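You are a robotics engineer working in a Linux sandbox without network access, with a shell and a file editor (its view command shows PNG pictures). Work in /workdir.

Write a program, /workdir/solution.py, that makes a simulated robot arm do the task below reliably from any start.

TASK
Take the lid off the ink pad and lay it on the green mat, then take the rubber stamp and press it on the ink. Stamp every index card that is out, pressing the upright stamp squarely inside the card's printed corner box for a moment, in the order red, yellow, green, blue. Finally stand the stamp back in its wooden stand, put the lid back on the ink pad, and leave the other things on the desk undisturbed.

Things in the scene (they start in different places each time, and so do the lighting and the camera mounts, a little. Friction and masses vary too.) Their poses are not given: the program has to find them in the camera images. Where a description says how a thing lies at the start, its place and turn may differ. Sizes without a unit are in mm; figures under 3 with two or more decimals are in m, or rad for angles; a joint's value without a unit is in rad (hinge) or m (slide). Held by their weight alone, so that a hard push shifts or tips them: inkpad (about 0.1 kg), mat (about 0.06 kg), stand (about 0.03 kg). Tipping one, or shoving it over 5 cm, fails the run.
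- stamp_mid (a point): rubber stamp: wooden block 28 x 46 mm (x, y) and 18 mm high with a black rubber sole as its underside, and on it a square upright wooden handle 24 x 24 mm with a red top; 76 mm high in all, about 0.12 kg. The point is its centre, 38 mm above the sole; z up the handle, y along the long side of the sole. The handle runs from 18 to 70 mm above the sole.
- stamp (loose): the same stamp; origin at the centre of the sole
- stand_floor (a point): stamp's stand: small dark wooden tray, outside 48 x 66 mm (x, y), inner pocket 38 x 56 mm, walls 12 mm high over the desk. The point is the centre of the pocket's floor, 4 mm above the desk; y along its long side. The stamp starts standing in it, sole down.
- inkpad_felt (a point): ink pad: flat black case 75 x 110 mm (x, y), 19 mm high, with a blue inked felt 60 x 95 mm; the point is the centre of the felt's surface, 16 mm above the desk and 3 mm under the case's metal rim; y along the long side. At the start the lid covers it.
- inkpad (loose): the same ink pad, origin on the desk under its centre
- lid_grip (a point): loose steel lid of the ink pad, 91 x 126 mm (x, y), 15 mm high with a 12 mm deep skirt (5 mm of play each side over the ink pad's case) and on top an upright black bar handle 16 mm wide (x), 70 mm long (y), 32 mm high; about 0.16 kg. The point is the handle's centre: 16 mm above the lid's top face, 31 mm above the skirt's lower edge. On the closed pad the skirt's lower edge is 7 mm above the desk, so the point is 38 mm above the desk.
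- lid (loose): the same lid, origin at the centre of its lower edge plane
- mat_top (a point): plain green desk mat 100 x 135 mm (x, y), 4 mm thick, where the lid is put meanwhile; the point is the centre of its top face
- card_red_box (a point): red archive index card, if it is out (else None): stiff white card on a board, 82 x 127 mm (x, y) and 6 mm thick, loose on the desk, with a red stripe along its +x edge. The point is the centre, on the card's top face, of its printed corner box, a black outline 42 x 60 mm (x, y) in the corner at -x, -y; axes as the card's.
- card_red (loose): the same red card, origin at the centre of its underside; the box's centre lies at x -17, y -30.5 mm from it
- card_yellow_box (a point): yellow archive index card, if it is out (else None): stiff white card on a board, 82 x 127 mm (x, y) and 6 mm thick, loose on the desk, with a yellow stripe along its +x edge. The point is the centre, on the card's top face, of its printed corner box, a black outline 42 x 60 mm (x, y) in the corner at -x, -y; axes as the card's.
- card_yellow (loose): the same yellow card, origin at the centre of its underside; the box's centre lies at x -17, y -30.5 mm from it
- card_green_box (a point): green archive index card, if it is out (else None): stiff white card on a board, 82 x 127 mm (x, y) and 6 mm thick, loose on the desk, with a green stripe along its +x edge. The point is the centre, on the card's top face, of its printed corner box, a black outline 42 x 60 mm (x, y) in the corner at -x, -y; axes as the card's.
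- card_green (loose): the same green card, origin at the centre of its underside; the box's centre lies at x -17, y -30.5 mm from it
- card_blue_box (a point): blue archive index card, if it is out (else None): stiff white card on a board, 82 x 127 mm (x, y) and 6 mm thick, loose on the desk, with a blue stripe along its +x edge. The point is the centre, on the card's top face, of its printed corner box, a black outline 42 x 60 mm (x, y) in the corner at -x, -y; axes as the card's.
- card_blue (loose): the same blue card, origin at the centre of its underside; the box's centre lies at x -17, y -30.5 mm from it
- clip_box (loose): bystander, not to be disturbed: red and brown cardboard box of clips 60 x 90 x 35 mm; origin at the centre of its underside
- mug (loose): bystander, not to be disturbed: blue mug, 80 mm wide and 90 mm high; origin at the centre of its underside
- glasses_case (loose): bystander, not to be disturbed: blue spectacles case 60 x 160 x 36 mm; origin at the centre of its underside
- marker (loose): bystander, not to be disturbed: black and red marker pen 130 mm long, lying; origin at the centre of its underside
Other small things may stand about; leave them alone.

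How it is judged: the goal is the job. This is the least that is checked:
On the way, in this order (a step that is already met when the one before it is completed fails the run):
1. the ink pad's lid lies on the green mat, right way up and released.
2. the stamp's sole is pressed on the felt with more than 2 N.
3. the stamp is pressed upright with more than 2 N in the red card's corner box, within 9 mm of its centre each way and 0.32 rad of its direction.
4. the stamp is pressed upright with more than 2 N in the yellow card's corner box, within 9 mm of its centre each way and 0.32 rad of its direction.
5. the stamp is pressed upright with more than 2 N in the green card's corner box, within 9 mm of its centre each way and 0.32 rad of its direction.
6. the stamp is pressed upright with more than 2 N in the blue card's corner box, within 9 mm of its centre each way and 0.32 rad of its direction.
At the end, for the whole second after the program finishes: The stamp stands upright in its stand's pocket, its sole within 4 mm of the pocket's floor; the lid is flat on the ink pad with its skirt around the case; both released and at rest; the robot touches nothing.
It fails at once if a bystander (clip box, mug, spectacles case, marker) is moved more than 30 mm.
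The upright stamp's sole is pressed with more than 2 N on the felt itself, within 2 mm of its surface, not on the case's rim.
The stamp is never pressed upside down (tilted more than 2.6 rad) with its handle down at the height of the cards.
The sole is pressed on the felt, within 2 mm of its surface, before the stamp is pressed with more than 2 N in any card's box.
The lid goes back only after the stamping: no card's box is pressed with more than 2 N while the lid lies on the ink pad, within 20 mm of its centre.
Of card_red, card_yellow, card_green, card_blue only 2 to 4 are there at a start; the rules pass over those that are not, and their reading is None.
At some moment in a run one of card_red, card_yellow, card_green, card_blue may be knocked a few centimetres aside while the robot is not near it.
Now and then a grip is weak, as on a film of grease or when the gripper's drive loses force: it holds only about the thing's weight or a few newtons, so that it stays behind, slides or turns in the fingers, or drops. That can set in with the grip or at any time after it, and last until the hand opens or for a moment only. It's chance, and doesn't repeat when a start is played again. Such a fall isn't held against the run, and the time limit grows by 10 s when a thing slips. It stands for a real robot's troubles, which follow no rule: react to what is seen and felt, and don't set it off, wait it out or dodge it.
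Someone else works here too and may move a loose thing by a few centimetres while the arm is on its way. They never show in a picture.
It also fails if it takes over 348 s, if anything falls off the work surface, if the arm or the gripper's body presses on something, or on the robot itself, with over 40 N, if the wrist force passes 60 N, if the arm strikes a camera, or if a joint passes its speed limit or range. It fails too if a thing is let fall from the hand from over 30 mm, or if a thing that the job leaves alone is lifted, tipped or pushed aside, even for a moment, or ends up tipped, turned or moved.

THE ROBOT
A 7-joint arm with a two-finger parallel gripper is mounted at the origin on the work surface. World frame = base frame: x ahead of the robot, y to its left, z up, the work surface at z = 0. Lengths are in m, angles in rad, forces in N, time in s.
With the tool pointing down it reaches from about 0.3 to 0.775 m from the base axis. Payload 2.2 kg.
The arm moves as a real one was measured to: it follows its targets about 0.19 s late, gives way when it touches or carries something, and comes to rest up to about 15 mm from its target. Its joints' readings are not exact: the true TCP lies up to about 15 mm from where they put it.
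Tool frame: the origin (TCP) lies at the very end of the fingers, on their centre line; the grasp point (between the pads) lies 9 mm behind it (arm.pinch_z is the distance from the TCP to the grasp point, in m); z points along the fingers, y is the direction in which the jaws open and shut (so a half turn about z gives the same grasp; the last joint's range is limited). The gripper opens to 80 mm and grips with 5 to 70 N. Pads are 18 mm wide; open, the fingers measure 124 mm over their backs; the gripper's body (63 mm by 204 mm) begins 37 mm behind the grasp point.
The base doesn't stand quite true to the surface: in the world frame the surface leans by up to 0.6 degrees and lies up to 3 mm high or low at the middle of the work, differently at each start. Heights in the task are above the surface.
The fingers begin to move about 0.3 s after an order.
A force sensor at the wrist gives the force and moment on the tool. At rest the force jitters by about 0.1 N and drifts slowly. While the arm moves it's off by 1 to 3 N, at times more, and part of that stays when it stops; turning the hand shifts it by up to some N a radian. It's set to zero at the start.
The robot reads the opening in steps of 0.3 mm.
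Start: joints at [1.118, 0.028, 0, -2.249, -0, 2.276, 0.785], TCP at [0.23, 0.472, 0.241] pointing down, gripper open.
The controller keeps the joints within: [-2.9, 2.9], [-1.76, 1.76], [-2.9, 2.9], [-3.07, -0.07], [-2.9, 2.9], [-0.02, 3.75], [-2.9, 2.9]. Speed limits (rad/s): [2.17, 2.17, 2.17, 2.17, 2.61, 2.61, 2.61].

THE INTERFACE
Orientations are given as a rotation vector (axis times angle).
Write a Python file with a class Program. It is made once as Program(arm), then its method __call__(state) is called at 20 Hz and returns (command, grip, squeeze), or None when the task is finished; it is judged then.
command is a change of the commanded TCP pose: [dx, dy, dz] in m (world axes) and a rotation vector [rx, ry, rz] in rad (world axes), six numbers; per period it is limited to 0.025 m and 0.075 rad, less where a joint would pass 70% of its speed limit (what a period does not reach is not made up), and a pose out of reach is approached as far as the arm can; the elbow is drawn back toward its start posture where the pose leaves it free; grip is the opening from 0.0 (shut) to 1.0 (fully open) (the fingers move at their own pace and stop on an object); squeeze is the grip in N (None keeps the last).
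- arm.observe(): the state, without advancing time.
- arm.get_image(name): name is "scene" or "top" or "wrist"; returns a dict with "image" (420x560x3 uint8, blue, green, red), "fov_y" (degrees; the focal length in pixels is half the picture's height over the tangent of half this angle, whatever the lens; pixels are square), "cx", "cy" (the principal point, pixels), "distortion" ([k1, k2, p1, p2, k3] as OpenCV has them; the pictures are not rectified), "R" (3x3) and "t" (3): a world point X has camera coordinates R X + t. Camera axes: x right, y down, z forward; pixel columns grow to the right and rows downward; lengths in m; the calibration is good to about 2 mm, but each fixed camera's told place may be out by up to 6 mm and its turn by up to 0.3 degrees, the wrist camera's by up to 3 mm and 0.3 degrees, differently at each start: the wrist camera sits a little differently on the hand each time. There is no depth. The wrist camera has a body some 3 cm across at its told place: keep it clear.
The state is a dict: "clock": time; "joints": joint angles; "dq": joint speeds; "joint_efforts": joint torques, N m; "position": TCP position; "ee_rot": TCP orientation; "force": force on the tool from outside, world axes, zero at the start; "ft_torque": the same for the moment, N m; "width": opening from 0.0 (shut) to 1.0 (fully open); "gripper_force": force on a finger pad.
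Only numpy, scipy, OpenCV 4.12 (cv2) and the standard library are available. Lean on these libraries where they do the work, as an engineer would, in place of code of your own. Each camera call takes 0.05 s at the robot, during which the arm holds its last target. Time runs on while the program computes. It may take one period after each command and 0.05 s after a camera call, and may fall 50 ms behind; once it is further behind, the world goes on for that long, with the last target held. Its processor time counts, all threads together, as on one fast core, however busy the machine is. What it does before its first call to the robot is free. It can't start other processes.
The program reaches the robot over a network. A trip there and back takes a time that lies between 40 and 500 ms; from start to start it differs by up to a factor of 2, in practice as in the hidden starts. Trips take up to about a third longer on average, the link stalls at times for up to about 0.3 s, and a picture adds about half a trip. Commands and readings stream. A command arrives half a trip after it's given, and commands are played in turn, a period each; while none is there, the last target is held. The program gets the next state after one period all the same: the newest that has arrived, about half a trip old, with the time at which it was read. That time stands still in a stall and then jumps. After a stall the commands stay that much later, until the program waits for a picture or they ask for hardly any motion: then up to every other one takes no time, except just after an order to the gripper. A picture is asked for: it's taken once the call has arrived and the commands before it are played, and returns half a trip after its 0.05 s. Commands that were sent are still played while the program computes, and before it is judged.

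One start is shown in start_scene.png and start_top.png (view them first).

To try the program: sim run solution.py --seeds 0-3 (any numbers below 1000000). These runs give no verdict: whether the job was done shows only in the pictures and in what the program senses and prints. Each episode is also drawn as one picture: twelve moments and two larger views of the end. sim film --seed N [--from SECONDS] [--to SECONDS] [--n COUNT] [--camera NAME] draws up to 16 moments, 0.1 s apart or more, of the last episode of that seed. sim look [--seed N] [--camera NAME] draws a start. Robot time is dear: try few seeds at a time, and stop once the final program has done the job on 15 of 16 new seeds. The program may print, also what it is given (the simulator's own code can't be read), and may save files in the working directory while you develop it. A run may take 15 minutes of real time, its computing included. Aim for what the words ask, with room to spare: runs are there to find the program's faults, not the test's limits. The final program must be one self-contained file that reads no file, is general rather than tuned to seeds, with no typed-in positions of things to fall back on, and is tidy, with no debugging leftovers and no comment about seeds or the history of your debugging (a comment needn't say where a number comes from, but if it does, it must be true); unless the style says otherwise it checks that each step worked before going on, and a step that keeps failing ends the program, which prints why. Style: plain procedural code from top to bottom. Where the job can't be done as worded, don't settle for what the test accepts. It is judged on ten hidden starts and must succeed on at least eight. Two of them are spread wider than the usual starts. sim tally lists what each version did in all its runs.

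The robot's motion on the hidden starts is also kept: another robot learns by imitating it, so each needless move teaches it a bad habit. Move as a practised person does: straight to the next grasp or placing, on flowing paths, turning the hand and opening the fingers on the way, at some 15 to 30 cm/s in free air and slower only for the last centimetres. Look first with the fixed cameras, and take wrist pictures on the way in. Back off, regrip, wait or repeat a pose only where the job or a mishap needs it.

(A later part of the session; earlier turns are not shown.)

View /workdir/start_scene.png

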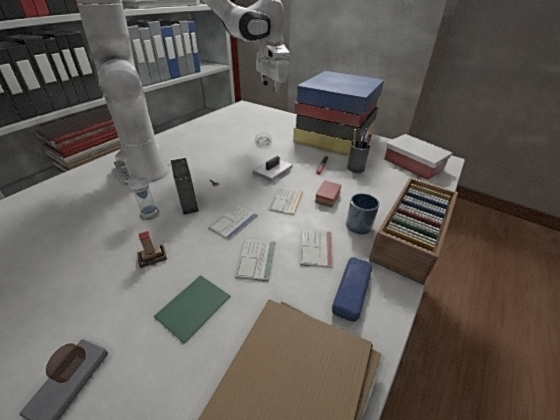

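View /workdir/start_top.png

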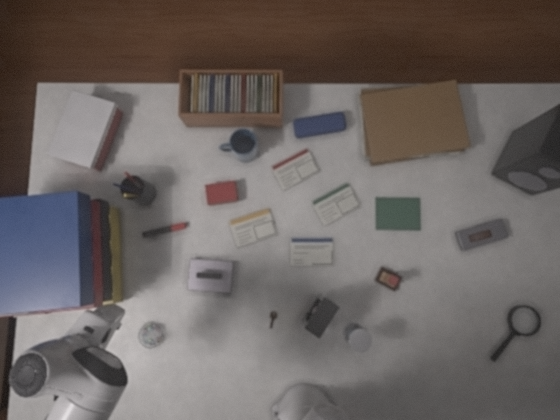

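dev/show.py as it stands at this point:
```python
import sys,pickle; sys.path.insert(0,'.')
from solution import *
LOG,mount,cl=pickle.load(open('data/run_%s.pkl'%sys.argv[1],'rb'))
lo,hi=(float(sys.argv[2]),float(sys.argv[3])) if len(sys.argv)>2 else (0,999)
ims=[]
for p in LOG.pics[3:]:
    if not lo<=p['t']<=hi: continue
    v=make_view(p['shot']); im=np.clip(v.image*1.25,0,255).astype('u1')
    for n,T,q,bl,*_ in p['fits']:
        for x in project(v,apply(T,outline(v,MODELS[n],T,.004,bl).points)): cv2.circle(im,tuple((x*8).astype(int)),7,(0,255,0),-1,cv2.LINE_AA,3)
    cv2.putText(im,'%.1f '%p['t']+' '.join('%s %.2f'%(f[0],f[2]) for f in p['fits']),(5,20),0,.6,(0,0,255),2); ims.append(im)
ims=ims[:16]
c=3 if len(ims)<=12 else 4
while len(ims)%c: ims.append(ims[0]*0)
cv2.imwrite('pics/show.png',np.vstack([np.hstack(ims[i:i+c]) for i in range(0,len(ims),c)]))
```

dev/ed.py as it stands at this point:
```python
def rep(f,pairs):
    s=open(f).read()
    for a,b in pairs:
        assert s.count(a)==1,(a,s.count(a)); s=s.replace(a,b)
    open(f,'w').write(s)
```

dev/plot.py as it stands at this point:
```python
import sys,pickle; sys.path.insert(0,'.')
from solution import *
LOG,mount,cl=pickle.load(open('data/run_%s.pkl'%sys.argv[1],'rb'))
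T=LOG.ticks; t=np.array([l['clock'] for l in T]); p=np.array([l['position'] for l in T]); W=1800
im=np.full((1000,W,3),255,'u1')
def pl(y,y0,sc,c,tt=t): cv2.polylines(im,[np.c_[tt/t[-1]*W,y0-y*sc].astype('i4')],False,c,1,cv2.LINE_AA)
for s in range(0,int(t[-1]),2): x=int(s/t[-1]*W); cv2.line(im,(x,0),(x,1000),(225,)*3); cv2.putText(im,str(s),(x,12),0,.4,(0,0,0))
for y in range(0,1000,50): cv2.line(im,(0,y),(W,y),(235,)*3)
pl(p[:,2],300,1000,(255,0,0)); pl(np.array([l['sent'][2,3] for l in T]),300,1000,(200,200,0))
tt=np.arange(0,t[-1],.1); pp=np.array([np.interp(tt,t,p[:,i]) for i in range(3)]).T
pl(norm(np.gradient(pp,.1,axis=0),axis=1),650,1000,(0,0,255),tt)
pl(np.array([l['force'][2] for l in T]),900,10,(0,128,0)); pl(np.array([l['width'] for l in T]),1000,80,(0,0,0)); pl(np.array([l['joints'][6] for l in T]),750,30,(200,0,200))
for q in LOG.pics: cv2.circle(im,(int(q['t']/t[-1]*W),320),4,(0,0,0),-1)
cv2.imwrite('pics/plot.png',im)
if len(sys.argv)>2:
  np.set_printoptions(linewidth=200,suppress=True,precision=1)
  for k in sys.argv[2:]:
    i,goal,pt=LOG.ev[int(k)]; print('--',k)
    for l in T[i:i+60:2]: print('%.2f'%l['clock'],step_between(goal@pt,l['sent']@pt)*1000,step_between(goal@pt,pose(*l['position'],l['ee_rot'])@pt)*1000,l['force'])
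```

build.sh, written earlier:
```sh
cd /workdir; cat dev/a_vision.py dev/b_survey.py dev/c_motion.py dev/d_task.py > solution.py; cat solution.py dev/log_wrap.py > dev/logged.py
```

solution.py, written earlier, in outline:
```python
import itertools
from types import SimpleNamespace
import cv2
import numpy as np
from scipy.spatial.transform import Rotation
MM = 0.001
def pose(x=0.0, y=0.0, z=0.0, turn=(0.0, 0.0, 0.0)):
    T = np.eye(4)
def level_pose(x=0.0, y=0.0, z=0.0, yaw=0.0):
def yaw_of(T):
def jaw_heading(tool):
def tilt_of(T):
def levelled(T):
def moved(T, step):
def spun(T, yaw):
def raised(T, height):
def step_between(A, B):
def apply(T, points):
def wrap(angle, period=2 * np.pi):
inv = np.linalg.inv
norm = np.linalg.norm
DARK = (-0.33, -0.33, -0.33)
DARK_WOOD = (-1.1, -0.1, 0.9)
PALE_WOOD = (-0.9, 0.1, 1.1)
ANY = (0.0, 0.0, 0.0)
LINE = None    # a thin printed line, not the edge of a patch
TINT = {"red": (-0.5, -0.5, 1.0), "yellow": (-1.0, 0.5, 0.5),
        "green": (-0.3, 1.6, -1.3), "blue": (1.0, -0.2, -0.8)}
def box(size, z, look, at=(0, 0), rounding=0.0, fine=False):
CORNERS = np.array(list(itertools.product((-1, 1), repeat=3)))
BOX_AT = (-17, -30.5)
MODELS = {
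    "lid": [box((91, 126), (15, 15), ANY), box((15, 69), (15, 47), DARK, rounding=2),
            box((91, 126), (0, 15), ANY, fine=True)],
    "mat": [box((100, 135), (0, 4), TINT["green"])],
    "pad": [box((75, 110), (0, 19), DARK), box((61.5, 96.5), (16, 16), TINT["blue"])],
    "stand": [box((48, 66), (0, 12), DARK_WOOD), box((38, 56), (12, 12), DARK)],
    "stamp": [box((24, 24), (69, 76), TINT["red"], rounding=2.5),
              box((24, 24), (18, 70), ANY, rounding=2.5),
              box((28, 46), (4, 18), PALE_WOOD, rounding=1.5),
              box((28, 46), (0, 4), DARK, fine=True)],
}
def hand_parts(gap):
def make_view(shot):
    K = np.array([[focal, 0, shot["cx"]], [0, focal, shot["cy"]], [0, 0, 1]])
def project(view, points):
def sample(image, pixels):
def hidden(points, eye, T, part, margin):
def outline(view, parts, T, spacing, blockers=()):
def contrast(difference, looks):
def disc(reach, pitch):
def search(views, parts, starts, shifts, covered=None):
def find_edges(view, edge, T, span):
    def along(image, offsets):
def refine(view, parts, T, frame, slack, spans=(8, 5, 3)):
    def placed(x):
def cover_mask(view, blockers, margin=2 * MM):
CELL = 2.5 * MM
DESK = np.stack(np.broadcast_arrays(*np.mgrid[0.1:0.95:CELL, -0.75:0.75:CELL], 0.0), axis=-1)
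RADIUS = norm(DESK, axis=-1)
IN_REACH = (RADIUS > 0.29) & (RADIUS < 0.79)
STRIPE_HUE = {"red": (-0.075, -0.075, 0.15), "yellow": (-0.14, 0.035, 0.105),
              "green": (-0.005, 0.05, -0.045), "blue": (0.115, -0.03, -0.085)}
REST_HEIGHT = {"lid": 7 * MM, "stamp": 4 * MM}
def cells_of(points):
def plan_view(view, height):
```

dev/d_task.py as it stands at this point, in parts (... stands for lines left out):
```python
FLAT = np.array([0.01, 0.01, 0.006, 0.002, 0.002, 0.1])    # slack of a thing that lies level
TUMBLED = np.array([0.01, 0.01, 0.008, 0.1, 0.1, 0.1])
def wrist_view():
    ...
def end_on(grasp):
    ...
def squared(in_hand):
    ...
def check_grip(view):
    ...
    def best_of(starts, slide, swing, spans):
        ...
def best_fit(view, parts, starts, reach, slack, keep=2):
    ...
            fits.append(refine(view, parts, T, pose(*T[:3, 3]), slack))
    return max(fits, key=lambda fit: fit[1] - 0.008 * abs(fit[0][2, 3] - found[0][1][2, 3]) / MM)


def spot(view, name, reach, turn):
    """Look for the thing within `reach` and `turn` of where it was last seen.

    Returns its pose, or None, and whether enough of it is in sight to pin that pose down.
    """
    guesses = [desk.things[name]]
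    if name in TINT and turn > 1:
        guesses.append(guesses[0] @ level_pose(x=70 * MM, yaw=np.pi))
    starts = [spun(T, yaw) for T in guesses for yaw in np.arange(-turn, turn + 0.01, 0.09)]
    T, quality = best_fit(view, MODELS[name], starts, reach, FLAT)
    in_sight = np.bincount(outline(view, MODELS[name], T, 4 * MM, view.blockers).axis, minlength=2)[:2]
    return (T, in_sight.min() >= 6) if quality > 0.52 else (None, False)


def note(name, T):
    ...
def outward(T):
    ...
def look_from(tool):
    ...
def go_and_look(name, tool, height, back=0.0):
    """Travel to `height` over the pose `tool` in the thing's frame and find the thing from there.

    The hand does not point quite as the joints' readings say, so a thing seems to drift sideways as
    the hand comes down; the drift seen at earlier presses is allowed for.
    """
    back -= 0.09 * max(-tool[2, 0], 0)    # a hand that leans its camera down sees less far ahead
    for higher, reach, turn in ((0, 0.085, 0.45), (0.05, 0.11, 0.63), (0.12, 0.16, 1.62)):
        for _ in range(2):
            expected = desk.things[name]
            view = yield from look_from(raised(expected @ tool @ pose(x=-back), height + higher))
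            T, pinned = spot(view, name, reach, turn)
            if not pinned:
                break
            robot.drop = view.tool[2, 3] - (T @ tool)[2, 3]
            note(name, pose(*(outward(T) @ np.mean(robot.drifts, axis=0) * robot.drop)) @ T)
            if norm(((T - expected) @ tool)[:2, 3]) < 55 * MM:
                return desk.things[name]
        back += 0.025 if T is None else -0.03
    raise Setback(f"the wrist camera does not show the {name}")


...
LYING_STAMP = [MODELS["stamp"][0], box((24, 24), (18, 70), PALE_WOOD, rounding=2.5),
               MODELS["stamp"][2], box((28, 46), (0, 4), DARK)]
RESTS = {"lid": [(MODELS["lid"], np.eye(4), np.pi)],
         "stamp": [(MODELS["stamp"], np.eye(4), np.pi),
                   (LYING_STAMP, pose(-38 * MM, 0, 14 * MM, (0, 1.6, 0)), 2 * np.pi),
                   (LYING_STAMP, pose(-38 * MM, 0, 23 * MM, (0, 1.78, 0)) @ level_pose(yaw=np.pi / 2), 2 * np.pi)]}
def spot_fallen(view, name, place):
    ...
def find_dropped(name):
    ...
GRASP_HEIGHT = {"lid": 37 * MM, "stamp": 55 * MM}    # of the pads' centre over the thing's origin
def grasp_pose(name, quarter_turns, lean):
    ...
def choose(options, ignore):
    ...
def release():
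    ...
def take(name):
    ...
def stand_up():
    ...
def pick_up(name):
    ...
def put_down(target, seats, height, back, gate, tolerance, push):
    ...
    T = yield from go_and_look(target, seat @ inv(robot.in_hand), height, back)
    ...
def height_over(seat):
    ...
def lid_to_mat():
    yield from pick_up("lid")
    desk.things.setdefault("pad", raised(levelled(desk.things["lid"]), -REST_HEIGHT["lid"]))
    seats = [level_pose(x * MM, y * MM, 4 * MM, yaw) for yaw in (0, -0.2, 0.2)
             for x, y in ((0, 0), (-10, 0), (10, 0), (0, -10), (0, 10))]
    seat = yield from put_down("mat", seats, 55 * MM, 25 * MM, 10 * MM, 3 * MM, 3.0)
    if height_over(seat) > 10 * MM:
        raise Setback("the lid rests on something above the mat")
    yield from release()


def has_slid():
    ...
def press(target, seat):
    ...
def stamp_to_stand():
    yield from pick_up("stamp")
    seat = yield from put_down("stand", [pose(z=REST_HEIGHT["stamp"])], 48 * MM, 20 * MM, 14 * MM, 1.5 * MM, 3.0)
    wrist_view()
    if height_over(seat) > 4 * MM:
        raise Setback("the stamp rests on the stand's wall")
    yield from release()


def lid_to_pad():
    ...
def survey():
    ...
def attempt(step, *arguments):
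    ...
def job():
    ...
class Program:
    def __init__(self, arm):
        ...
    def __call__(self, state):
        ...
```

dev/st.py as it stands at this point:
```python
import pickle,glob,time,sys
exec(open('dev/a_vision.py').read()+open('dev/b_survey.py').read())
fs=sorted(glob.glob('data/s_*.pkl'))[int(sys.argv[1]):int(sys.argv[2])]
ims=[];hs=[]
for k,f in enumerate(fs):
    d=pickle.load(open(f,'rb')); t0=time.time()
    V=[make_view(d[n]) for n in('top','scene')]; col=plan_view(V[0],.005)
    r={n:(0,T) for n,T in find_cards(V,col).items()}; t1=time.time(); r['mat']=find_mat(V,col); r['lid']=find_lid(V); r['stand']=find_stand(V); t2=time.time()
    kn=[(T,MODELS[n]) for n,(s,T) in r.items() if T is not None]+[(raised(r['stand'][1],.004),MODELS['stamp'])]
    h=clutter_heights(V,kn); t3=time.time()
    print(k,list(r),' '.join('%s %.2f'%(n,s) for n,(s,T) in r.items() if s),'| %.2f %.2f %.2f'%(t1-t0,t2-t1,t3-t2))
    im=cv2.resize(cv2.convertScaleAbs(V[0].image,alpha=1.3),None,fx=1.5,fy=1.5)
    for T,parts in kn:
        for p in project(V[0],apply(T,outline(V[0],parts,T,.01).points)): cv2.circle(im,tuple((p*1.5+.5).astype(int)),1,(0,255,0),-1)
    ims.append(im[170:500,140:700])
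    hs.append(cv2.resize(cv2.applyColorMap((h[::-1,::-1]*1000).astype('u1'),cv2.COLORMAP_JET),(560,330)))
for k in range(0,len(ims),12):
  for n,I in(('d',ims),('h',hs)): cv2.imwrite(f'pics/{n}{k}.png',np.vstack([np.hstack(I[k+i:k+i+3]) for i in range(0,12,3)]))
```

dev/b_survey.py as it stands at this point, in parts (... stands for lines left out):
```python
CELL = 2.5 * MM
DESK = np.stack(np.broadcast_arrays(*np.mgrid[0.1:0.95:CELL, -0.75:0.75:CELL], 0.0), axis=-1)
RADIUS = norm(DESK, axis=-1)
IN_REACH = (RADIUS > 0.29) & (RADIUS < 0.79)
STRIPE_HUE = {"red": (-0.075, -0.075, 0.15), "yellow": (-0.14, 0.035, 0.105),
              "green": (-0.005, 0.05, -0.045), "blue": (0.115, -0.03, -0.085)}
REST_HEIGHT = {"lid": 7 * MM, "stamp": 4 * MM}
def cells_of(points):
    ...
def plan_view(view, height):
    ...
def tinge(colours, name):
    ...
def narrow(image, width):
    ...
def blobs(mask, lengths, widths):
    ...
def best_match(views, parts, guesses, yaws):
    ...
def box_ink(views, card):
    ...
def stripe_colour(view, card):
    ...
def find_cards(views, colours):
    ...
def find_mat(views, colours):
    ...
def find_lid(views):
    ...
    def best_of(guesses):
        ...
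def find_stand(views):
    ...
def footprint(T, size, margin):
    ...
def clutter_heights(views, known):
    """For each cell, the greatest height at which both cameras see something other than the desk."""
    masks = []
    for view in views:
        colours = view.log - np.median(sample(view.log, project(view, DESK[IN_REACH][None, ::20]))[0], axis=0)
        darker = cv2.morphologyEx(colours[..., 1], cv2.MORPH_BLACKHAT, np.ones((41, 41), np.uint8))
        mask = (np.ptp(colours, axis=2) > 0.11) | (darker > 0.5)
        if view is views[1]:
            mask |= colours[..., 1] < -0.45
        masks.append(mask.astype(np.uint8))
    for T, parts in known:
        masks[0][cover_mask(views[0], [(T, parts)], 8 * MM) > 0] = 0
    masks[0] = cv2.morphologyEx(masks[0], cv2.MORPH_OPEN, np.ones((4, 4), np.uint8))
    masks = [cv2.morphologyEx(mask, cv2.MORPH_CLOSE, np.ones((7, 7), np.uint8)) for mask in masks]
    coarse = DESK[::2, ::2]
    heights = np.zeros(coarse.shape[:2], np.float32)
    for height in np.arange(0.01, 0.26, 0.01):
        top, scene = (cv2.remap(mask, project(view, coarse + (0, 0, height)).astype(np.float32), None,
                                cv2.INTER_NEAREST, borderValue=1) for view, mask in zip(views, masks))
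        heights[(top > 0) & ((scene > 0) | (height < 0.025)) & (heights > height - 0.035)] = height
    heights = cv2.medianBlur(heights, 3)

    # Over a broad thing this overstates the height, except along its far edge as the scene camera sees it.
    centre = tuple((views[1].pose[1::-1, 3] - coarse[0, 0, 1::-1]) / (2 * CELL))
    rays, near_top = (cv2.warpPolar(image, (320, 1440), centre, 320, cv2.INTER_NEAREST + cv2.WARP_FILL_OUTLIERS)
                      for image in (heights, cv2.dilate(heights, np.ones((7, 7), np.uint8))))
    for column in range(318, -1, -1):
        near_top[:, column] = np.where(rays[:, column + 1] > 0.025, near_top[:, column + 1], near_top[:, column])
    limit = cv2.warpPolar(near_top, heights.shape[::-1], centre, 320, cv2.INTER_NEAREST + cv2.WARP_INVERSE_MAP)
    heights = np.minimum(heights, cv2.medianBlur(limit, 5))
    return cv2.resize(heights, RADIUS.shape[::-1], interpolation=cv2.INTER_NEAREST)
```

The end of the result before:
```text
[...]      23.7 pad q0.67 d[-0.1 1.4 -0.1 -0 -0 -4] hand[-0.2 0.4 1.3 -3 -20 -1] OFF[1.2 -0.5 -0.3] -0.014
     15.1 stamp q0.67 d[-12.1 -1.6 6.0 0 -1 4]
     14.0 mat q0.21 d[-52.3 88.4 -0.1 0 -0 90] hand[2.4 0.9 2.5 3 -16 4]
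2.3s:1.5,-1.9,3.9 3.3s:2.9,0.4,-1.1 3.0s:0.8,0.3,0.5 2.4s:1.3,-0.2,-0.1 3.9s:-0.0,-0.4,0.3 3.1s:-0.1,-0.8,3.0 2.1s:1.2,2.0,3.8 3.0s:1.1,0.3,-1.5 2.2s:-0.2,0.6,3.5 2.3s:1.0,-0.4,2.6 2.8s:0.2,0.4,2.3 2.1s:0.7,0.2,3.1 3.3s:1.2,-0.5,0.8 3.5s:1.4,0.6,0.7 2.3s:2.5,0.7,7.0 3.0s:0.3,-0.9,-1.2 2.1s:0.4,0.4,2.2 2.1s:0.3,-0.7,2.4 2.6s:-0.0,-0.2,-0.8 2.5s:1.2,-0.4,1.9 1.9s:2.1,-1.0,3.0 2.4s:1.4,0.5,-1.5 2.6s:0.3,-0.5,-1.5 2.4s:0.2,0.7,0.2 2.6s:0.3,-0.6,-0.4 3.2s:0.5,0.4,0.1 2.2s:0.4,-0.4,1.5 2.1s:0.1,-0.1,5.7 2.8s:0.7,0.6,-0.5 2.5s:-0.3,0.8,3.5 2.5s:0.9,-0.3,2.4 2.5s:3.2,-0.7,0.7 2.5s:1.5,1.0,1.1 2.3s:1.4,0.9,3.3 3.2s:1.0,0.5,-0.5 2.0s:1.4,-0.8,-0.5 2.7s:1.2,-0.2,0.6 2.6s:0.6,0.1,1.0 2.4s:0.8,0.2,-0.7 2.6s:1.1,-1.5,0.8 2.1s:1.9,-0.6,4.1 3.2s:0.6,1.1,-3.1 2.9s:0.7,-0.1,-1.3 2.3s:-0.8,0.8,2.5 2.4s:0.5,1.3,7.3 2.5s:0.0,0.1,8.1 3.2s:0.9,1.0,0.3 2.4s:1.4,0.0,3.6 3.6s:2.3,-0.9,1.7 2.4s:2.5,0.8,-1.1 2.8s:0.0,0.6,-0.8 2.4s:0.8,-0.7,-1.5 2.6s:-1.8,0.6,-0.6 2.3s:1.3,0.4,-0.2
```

```bash
cd /workdir && sed -n '/^seed 110: /,/^seed 111: /p' out.txt; sed -n '/^seed 111: /,$p' out.txt | head -14; python3 dev/show.py 8670 17 49; cp pics/show.png pics/a.png;  python3 dev/show.py 8474 0 22
```

View /workdir/pics/a.png

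View /workdir/pics/show.png

```text
seed 110: ran (63.71 s, 2.83 s of it while the program computed)
  peaks (forces smoothed over 0.04 s; joint_speed as a share of its limit): {'wrist_N': 6.7, 'joint_speed': 0.44}; upsets: ['card_blue knocked at 47.2 s']
  printed:
      3.6 lid q0.79 d[20.0 -6.4 9.5 1 -2 79]
      6.3      gripped lid 15.6 0.7 0.6 0.5 3 2 5 lean 0.00 
      9.6 mat q0.85 d[-3.6 -6.3 -6.9 -0 -0 9] hand[0.9 1.2 1.1 -4 -10 0]
     11.7      lower 2.1s lag 4 felt 4.4 1.9 -0.6 4.1 -0 2 -4
     15.7 stamp q0.81 d[7.6 2.8 -3.2 -0 -1 -19]
     18.1      gripped stamp 23.6 1.2 -0.4 0.4 -3 -1 5 lean 0.00 
     19.9 pad q0.98 d[1.6 -2.7 -0.9 -0 -0 5] hand[1.7 0.7 0.7 2 -5 -1]
     23.1      lower 3.2s lag 6 felt 5.0 0.6 1.1 -3.1 -8 -1 -2
     23.4 pad q0.94 d[0.6 2.8 -0.8 -0 -0 -2] hand[1.5 0.5 0.9 4 -5 -1] OFF[-0.1 1.8 -2.6] -0.001
     25.6 red q0.97 d[0.9 0.3 1.1 -0 -0 12] hand[1.8 1.2 0.2 -1 -10 -1]
     28.6      lower 2.9s lag 5 felt 4.8 0.7 -0.1 -1.3 -5 1 1
     29.1 red q0.91 d[0.9 0.7 0.8 0 -0 -1] hand[2.0 1.0 -0.2 1 -13 0] OFF[0.5 0.0 -1.8] -0.000
     31.1 blue q0.90 d[1.4 -0.8 4.6 -0 -0 4] hand[2.9 1.4 -2.4 -2 3 0]
     33.4      lower 2.3s lag 5 felt 5.3 -0.8 0.8 2.5 7 9 3
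     33.8 blue q0.85 d[-0.1 -0.2 2.7 -0 -1 -4] hand[2.5 0.2 0.4 -1 48 -1] OFF[-1.8 -1.5 -3.1] 0.007
     36.4 stand q0.80 d[3.1 -2.7 3.1 -0 0 -4] hand[3.0 0.5 -0.6 -0 44 -1]
     38.9      lower 2.4s lag 6 felt 5.2 0.5 1.3 7.3 -5 2 -3
    39.1 s: the stamp rests on the stand's wall
     40.4 stand q0.79 d[3.3 1.2 0.4 0 0 10] hand[3.6 1.2 -1.8 -2 40 -0]
     42.9      lower 2.5s lag 6 felt 5.5 0.0 0.1 8.1 -2 7 -1
    43.2 s: the stamp rests on the stand's wall
     44.5 stand q0.98 d[0.1 7.6 0.4 -0 -0 8] hand[4.2 1.3 -2.4 -1 40 1]
     47.7      lower 3.2s lag 6 felt 3.5 0.9 1.0 0.3 2 8 0
     52.1 lid q0.90 d[-1.1 -0.9 -0.8 -2 -2 0]
     54.5      gripped lid 15.6 1.1 -0.9 -0.2 9 2 9 lean 0.00 
     58.1 pad q0.98 d[1.5 1.8 -2.4 -0 0 3] hand[-1.2 0.2 -1.3 4 13 7]
     60.5      lower 2.4s lag 4 felt 4.6 1.4 0.0 3.6 -14 -5 0
     62.2 lid q0.77 d[3.2 -1.9 -0.5 4 -23 5]
    62.2 s: done, stamped red, blue
    log 8670 drift 21.5 26.1 0.0
seed 111: ran (65.84 s, 2.98 s of it while the program computed)
seed 111: ran (65.84 s, 2.98 s of it while the program computed)
  peaks (forces smoothed over 0.04 s; joint_speed as a share of its limit): {'wrist_N': 6.84, 'joint_speed': 0.55}; upsets: ['card_red knocked at 12.4 s']
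  printed:
      5.2 lid q0.78 d[3.1 -0.6 9.5 -0 1 15]
      7.6      gripped lid 15.6 0.3 -1.4 1.3 5 -1 16 lean 0.00 
     11.0 mat q0.83 d[-0.1 -3.4 -0.0 -0 -0 21] hand[2.5 0.9 2.5 3 -13 4]
     14.0 mat q0.21 d[-52.3 88.4 -0.1 0 -0 90] hand[2.4 0.9 2.5 3 -16 4]
     16.3 mat q0.86 d[-2.2 -8.8 -1.1 -0 -0 13] hand[2.4 0.8 2.7 4 -14 5]
     19.9      lower 3.6s lag 5 felt 4.1 2.3 -0.9 1.7 -0 5 0
     23.9 stamp q0.79 d[8.9 6.6 -6.3 -1 -0 24]
     26.5      gripped stamp 23.6 0.8 0.4 0.4 -10 -3 -4 lean 0.00 across
     30.6 pad q0.87 d[-2.2 -1.4 -1.5 -0 -0 -12] hand[2.0 0.9 -1.5 1 -6 -1]
     33.0      lower 2.4s lag 7 felt 5.0 2.5 0.8 -1.1 6 -4 -7
     33.3 pad q0.92 d[3.0 0.1 -0.2 -0 -0 12] hand[2.2 0.8 -2.3 3 -10 -1] OFF[-0.4 -0.6 -0.2] -0.019
```

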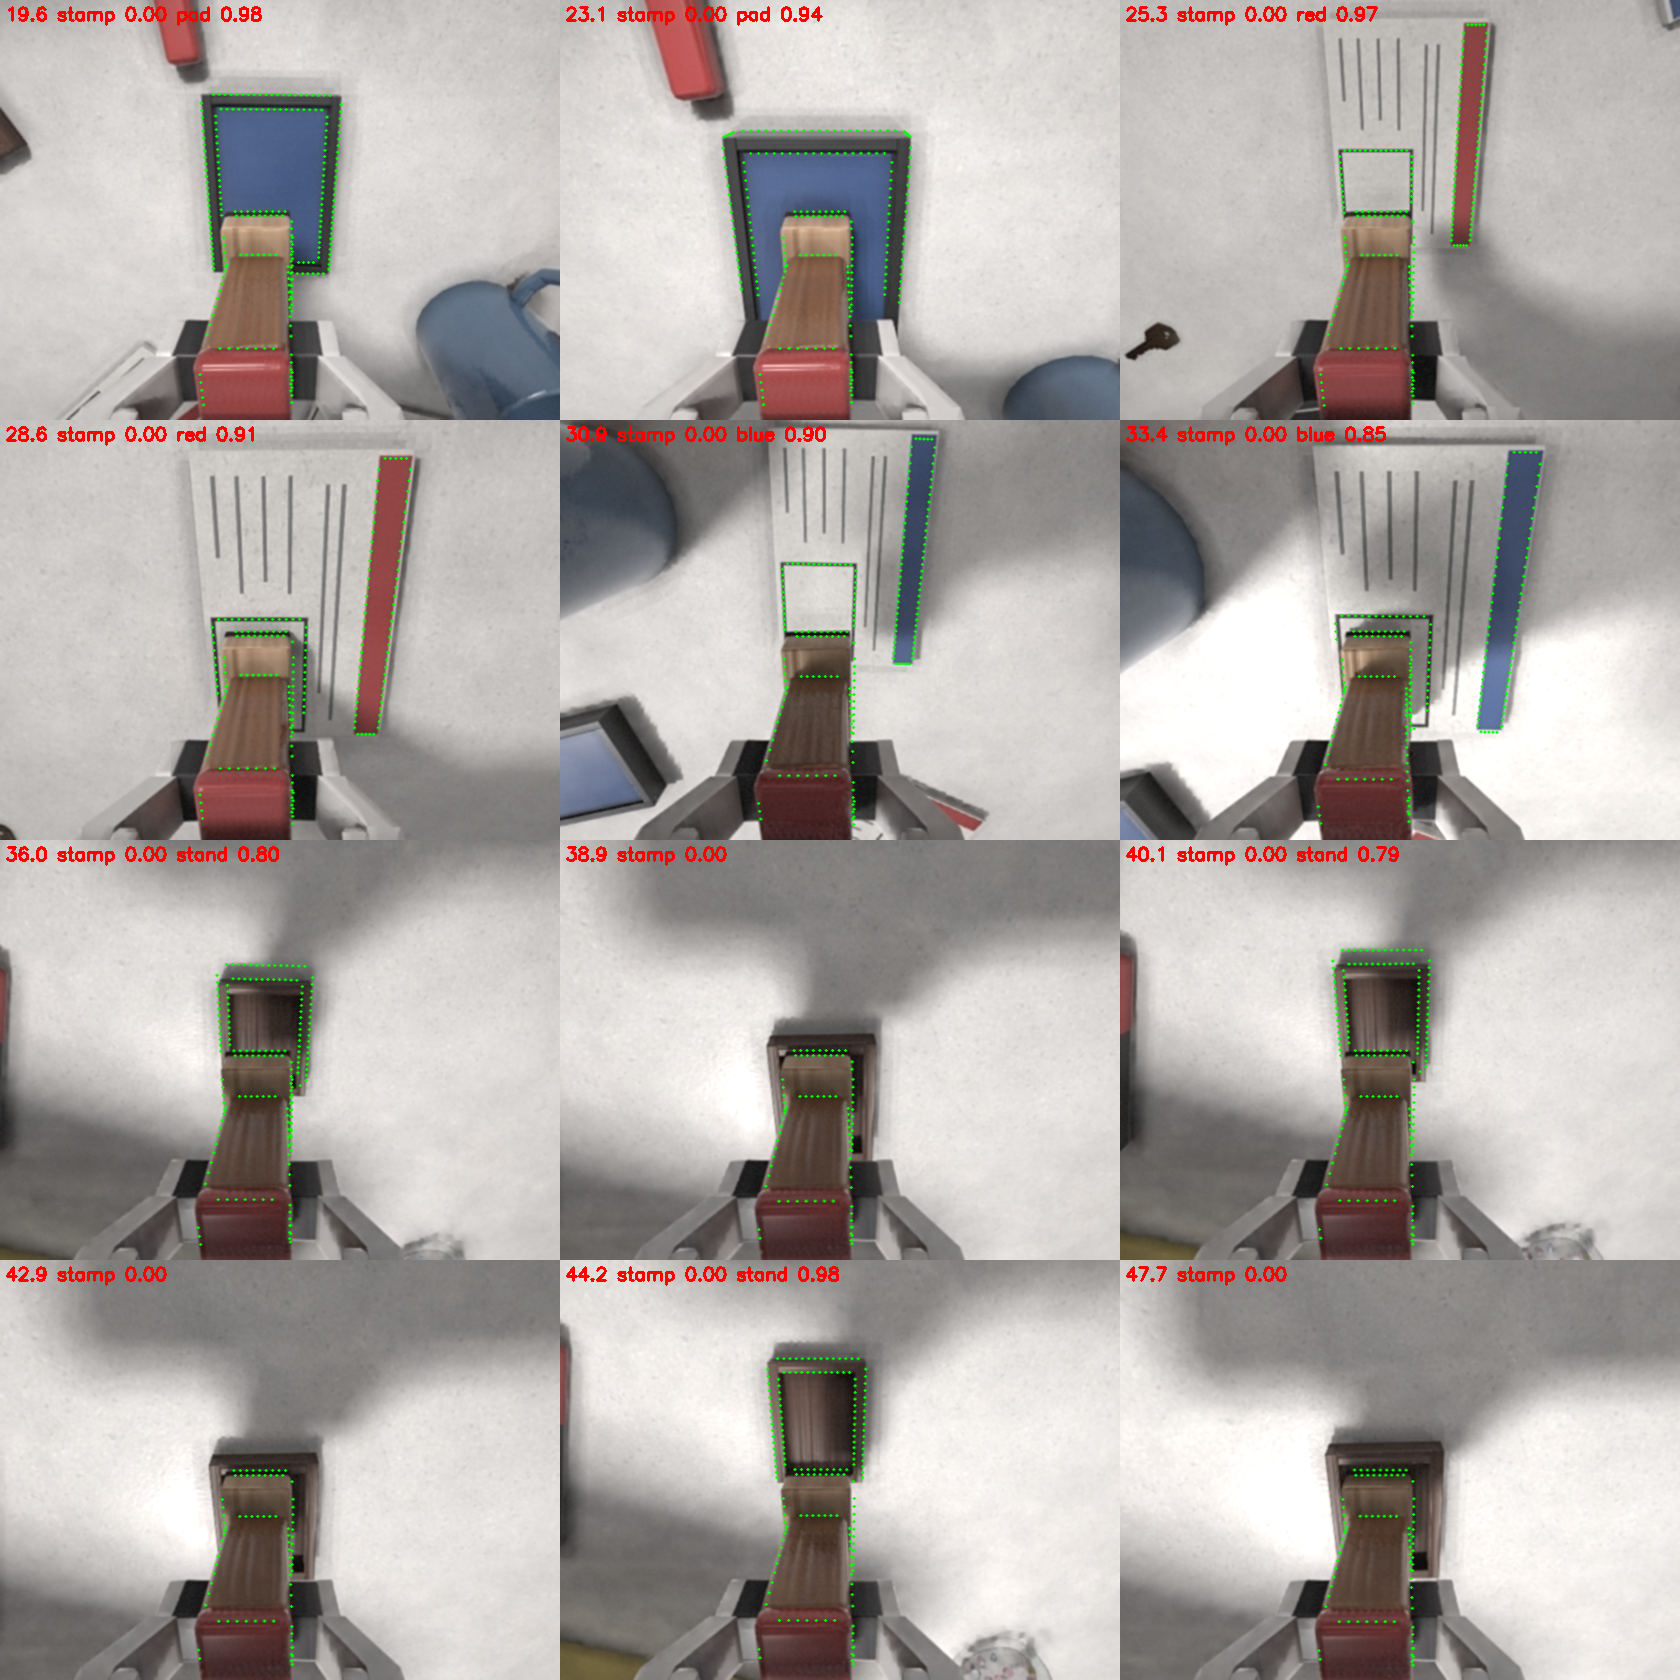

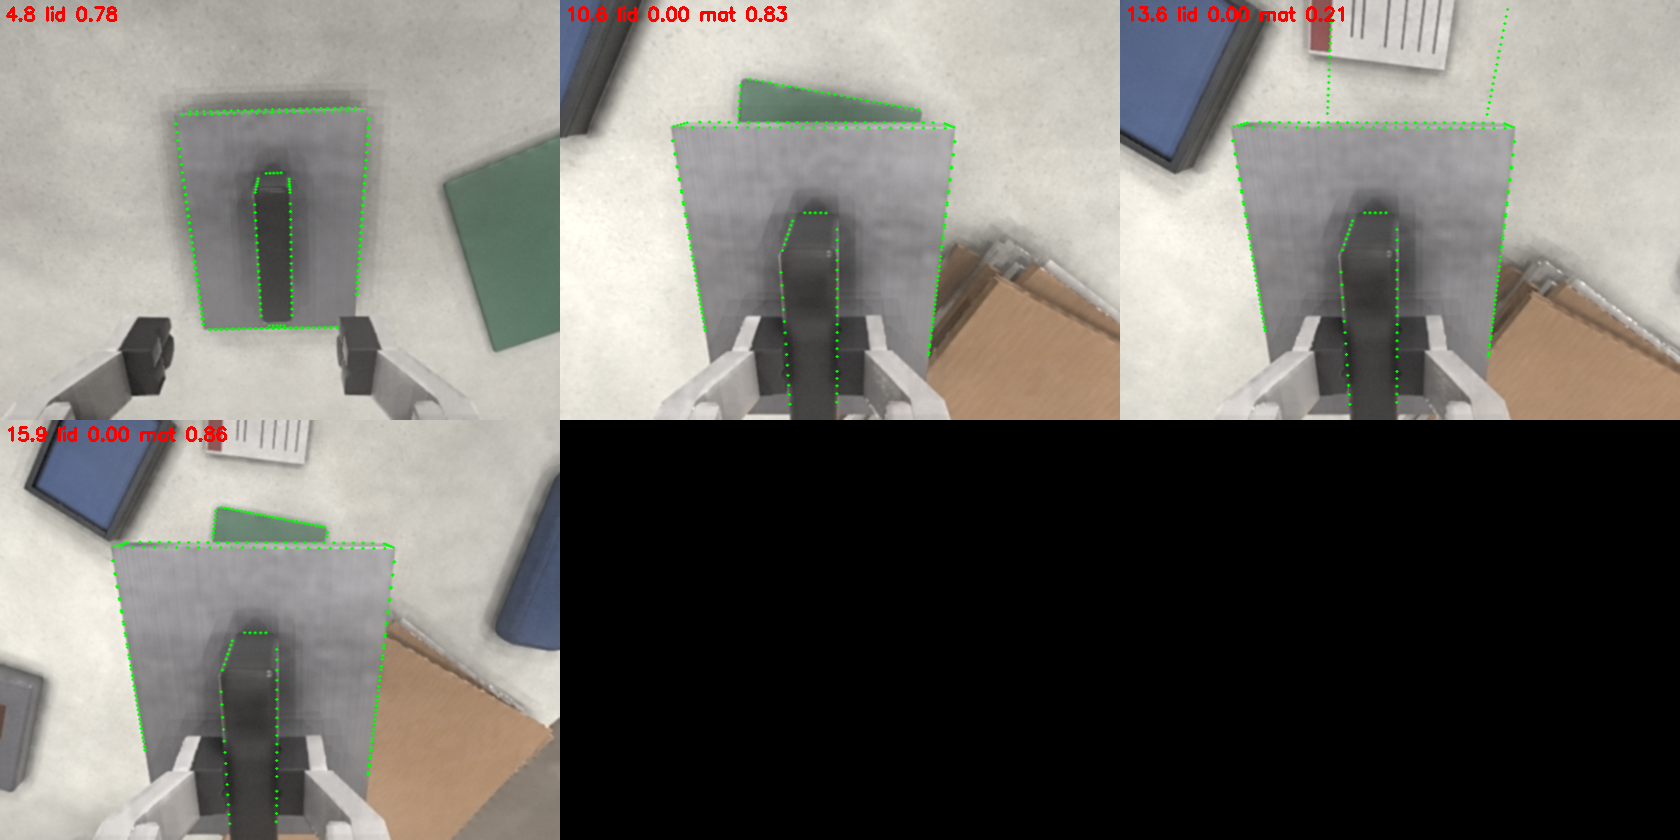

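```bash
cd /workdir && python3 - <<'E'
import sys; sys.path.insert(0,'dev')
from ed import rep
rep('dev/d_task.py',[
("    Returns its pose, or None, and whether enough of it is in sight to pin that pose down.","    Returns its pose, or None if too little shows, and whether it runs out of the picture ahead."),
("""    in_sight = np.bincount(outline(view, MODELS[name], T, 4 * MM, view.blockers).axis, minlength=2)[:2]
    return (T, in_sight.min() >= 6) if quality > 0.52 else (None, False)""","""    sides, ends = np.sum(np.abs(outline(view, MODELS[name], T, 4 * MM, view.blockers).normals) > 0.6, axis=0)
    if quality < 0.52:
        return None, False
    return (T if min(sides, ends) >= 4 else None), ends < 4"""),
("T, pinned = spot(view, name, reach, turn)\n            if not pinned:","T, ahead = spot(view, name, reach, turn)\n            if T is None:"),
("back += 0.025 if T is None else -0.03","back += -0.03 if ahead else 0.025"),
("48 * MM, 20 * MM, 14 * MM","48 * MM, 38 * MM, 14 * MM"),
("seats, 55 * MM, 25 * MM","seats, 55 * MM, 30 * MM"),
])
E
sh dev/build.sh; python3 dev/plot.py 8474; python3 - <<'E'
import sys,pickle; sys.path.insert(0,'/workdir')
from solution import *
LOG,mount,cl=pickle.load(open('/workdir/data/run_8474.pkl','rb'))
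im=cv2.applyColorMap((cl*1000).astype('u1'),2); 
for l in LOG.ticks: r,c=cells_of(l['position'][None])[0]; im[r,c]=255
t=LOG.pics[1]['shot']['image']; im=cv2.resize(im[::-1,::-1],None,fx=1.5,fy=1.5)
a=cv2.imread('/workdir/pics/plot.png'); b=np.zeros((510,1800,3),'u1'); b[:,:900]=im; b[:,900:1580]=cv2.resize(t,(680,510)); cv2.imwrite('/workdir/pics/plot.png',np.vstack([a,b]))
E
```

View /workdir/pics/plot.png

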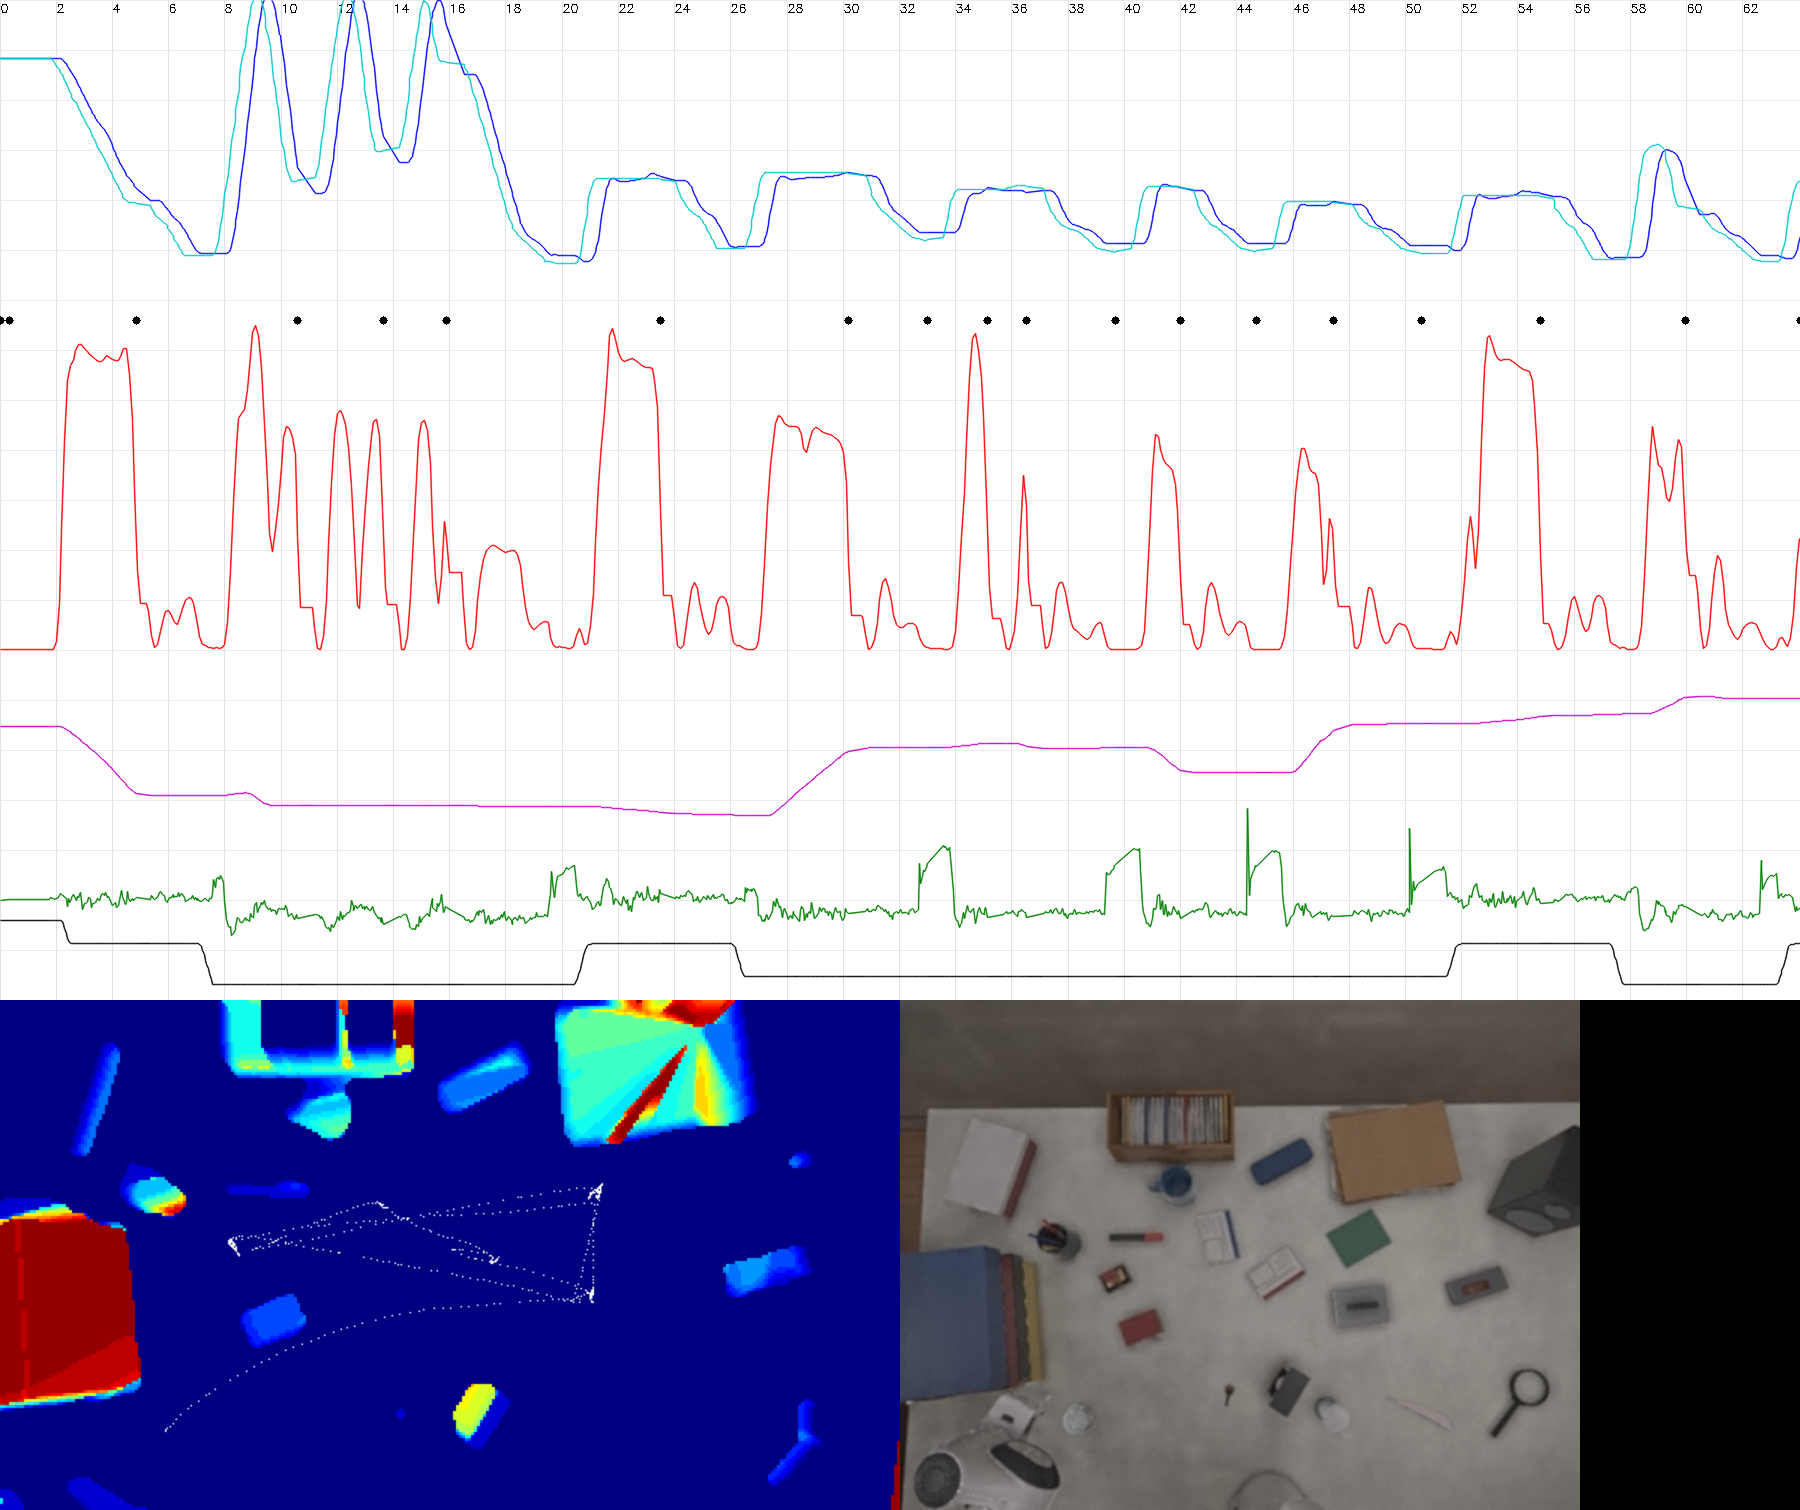

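```bash
cd /workdir && python3 - <<'E'
import sys; sys.path.insert(0,'dev')
from ed import rep
rep('dev/b_survey.py',[("    heights = np.minimum(heights, cv2.medianBlur(limit, 5))\n","""    heights = np.minimum(heights, cv2.medianBlur(limit, 5))

    # Broad things are flat-topped: streaks that stand out of them are false.
    broad = cv2.morphologyEx((heights > 0).astype(np.uint8), cv2.MORPH_OPEN, np.ones((27, 27), np.uint8))
    count, labels = cv2.connectedComponents(broad)
    for label in range(1, count):
        patch = cv2.dilate((labels == label).astype(np.uint8), np.ones((11, 11), np.uint8)) > 0
        heights[patch] = np.minimum(heights[patch], np.percentile(heights[labels == label], 60) + 0.01)
""")])
E
sh dev/build.sh; python3 dev/st.py 96 120 >/dev/null; python3 - <<'E'
import cv2,numpy as np
cv2.imwrite('/workdir/pics/a.png',cv2.resize(np.hstack([cv2.imread('/workdir/pics/h%d.png'%k) for k in (0,12)]),None,fx=.6,fy=.6))
E
```

View /workdir/pics/a.png

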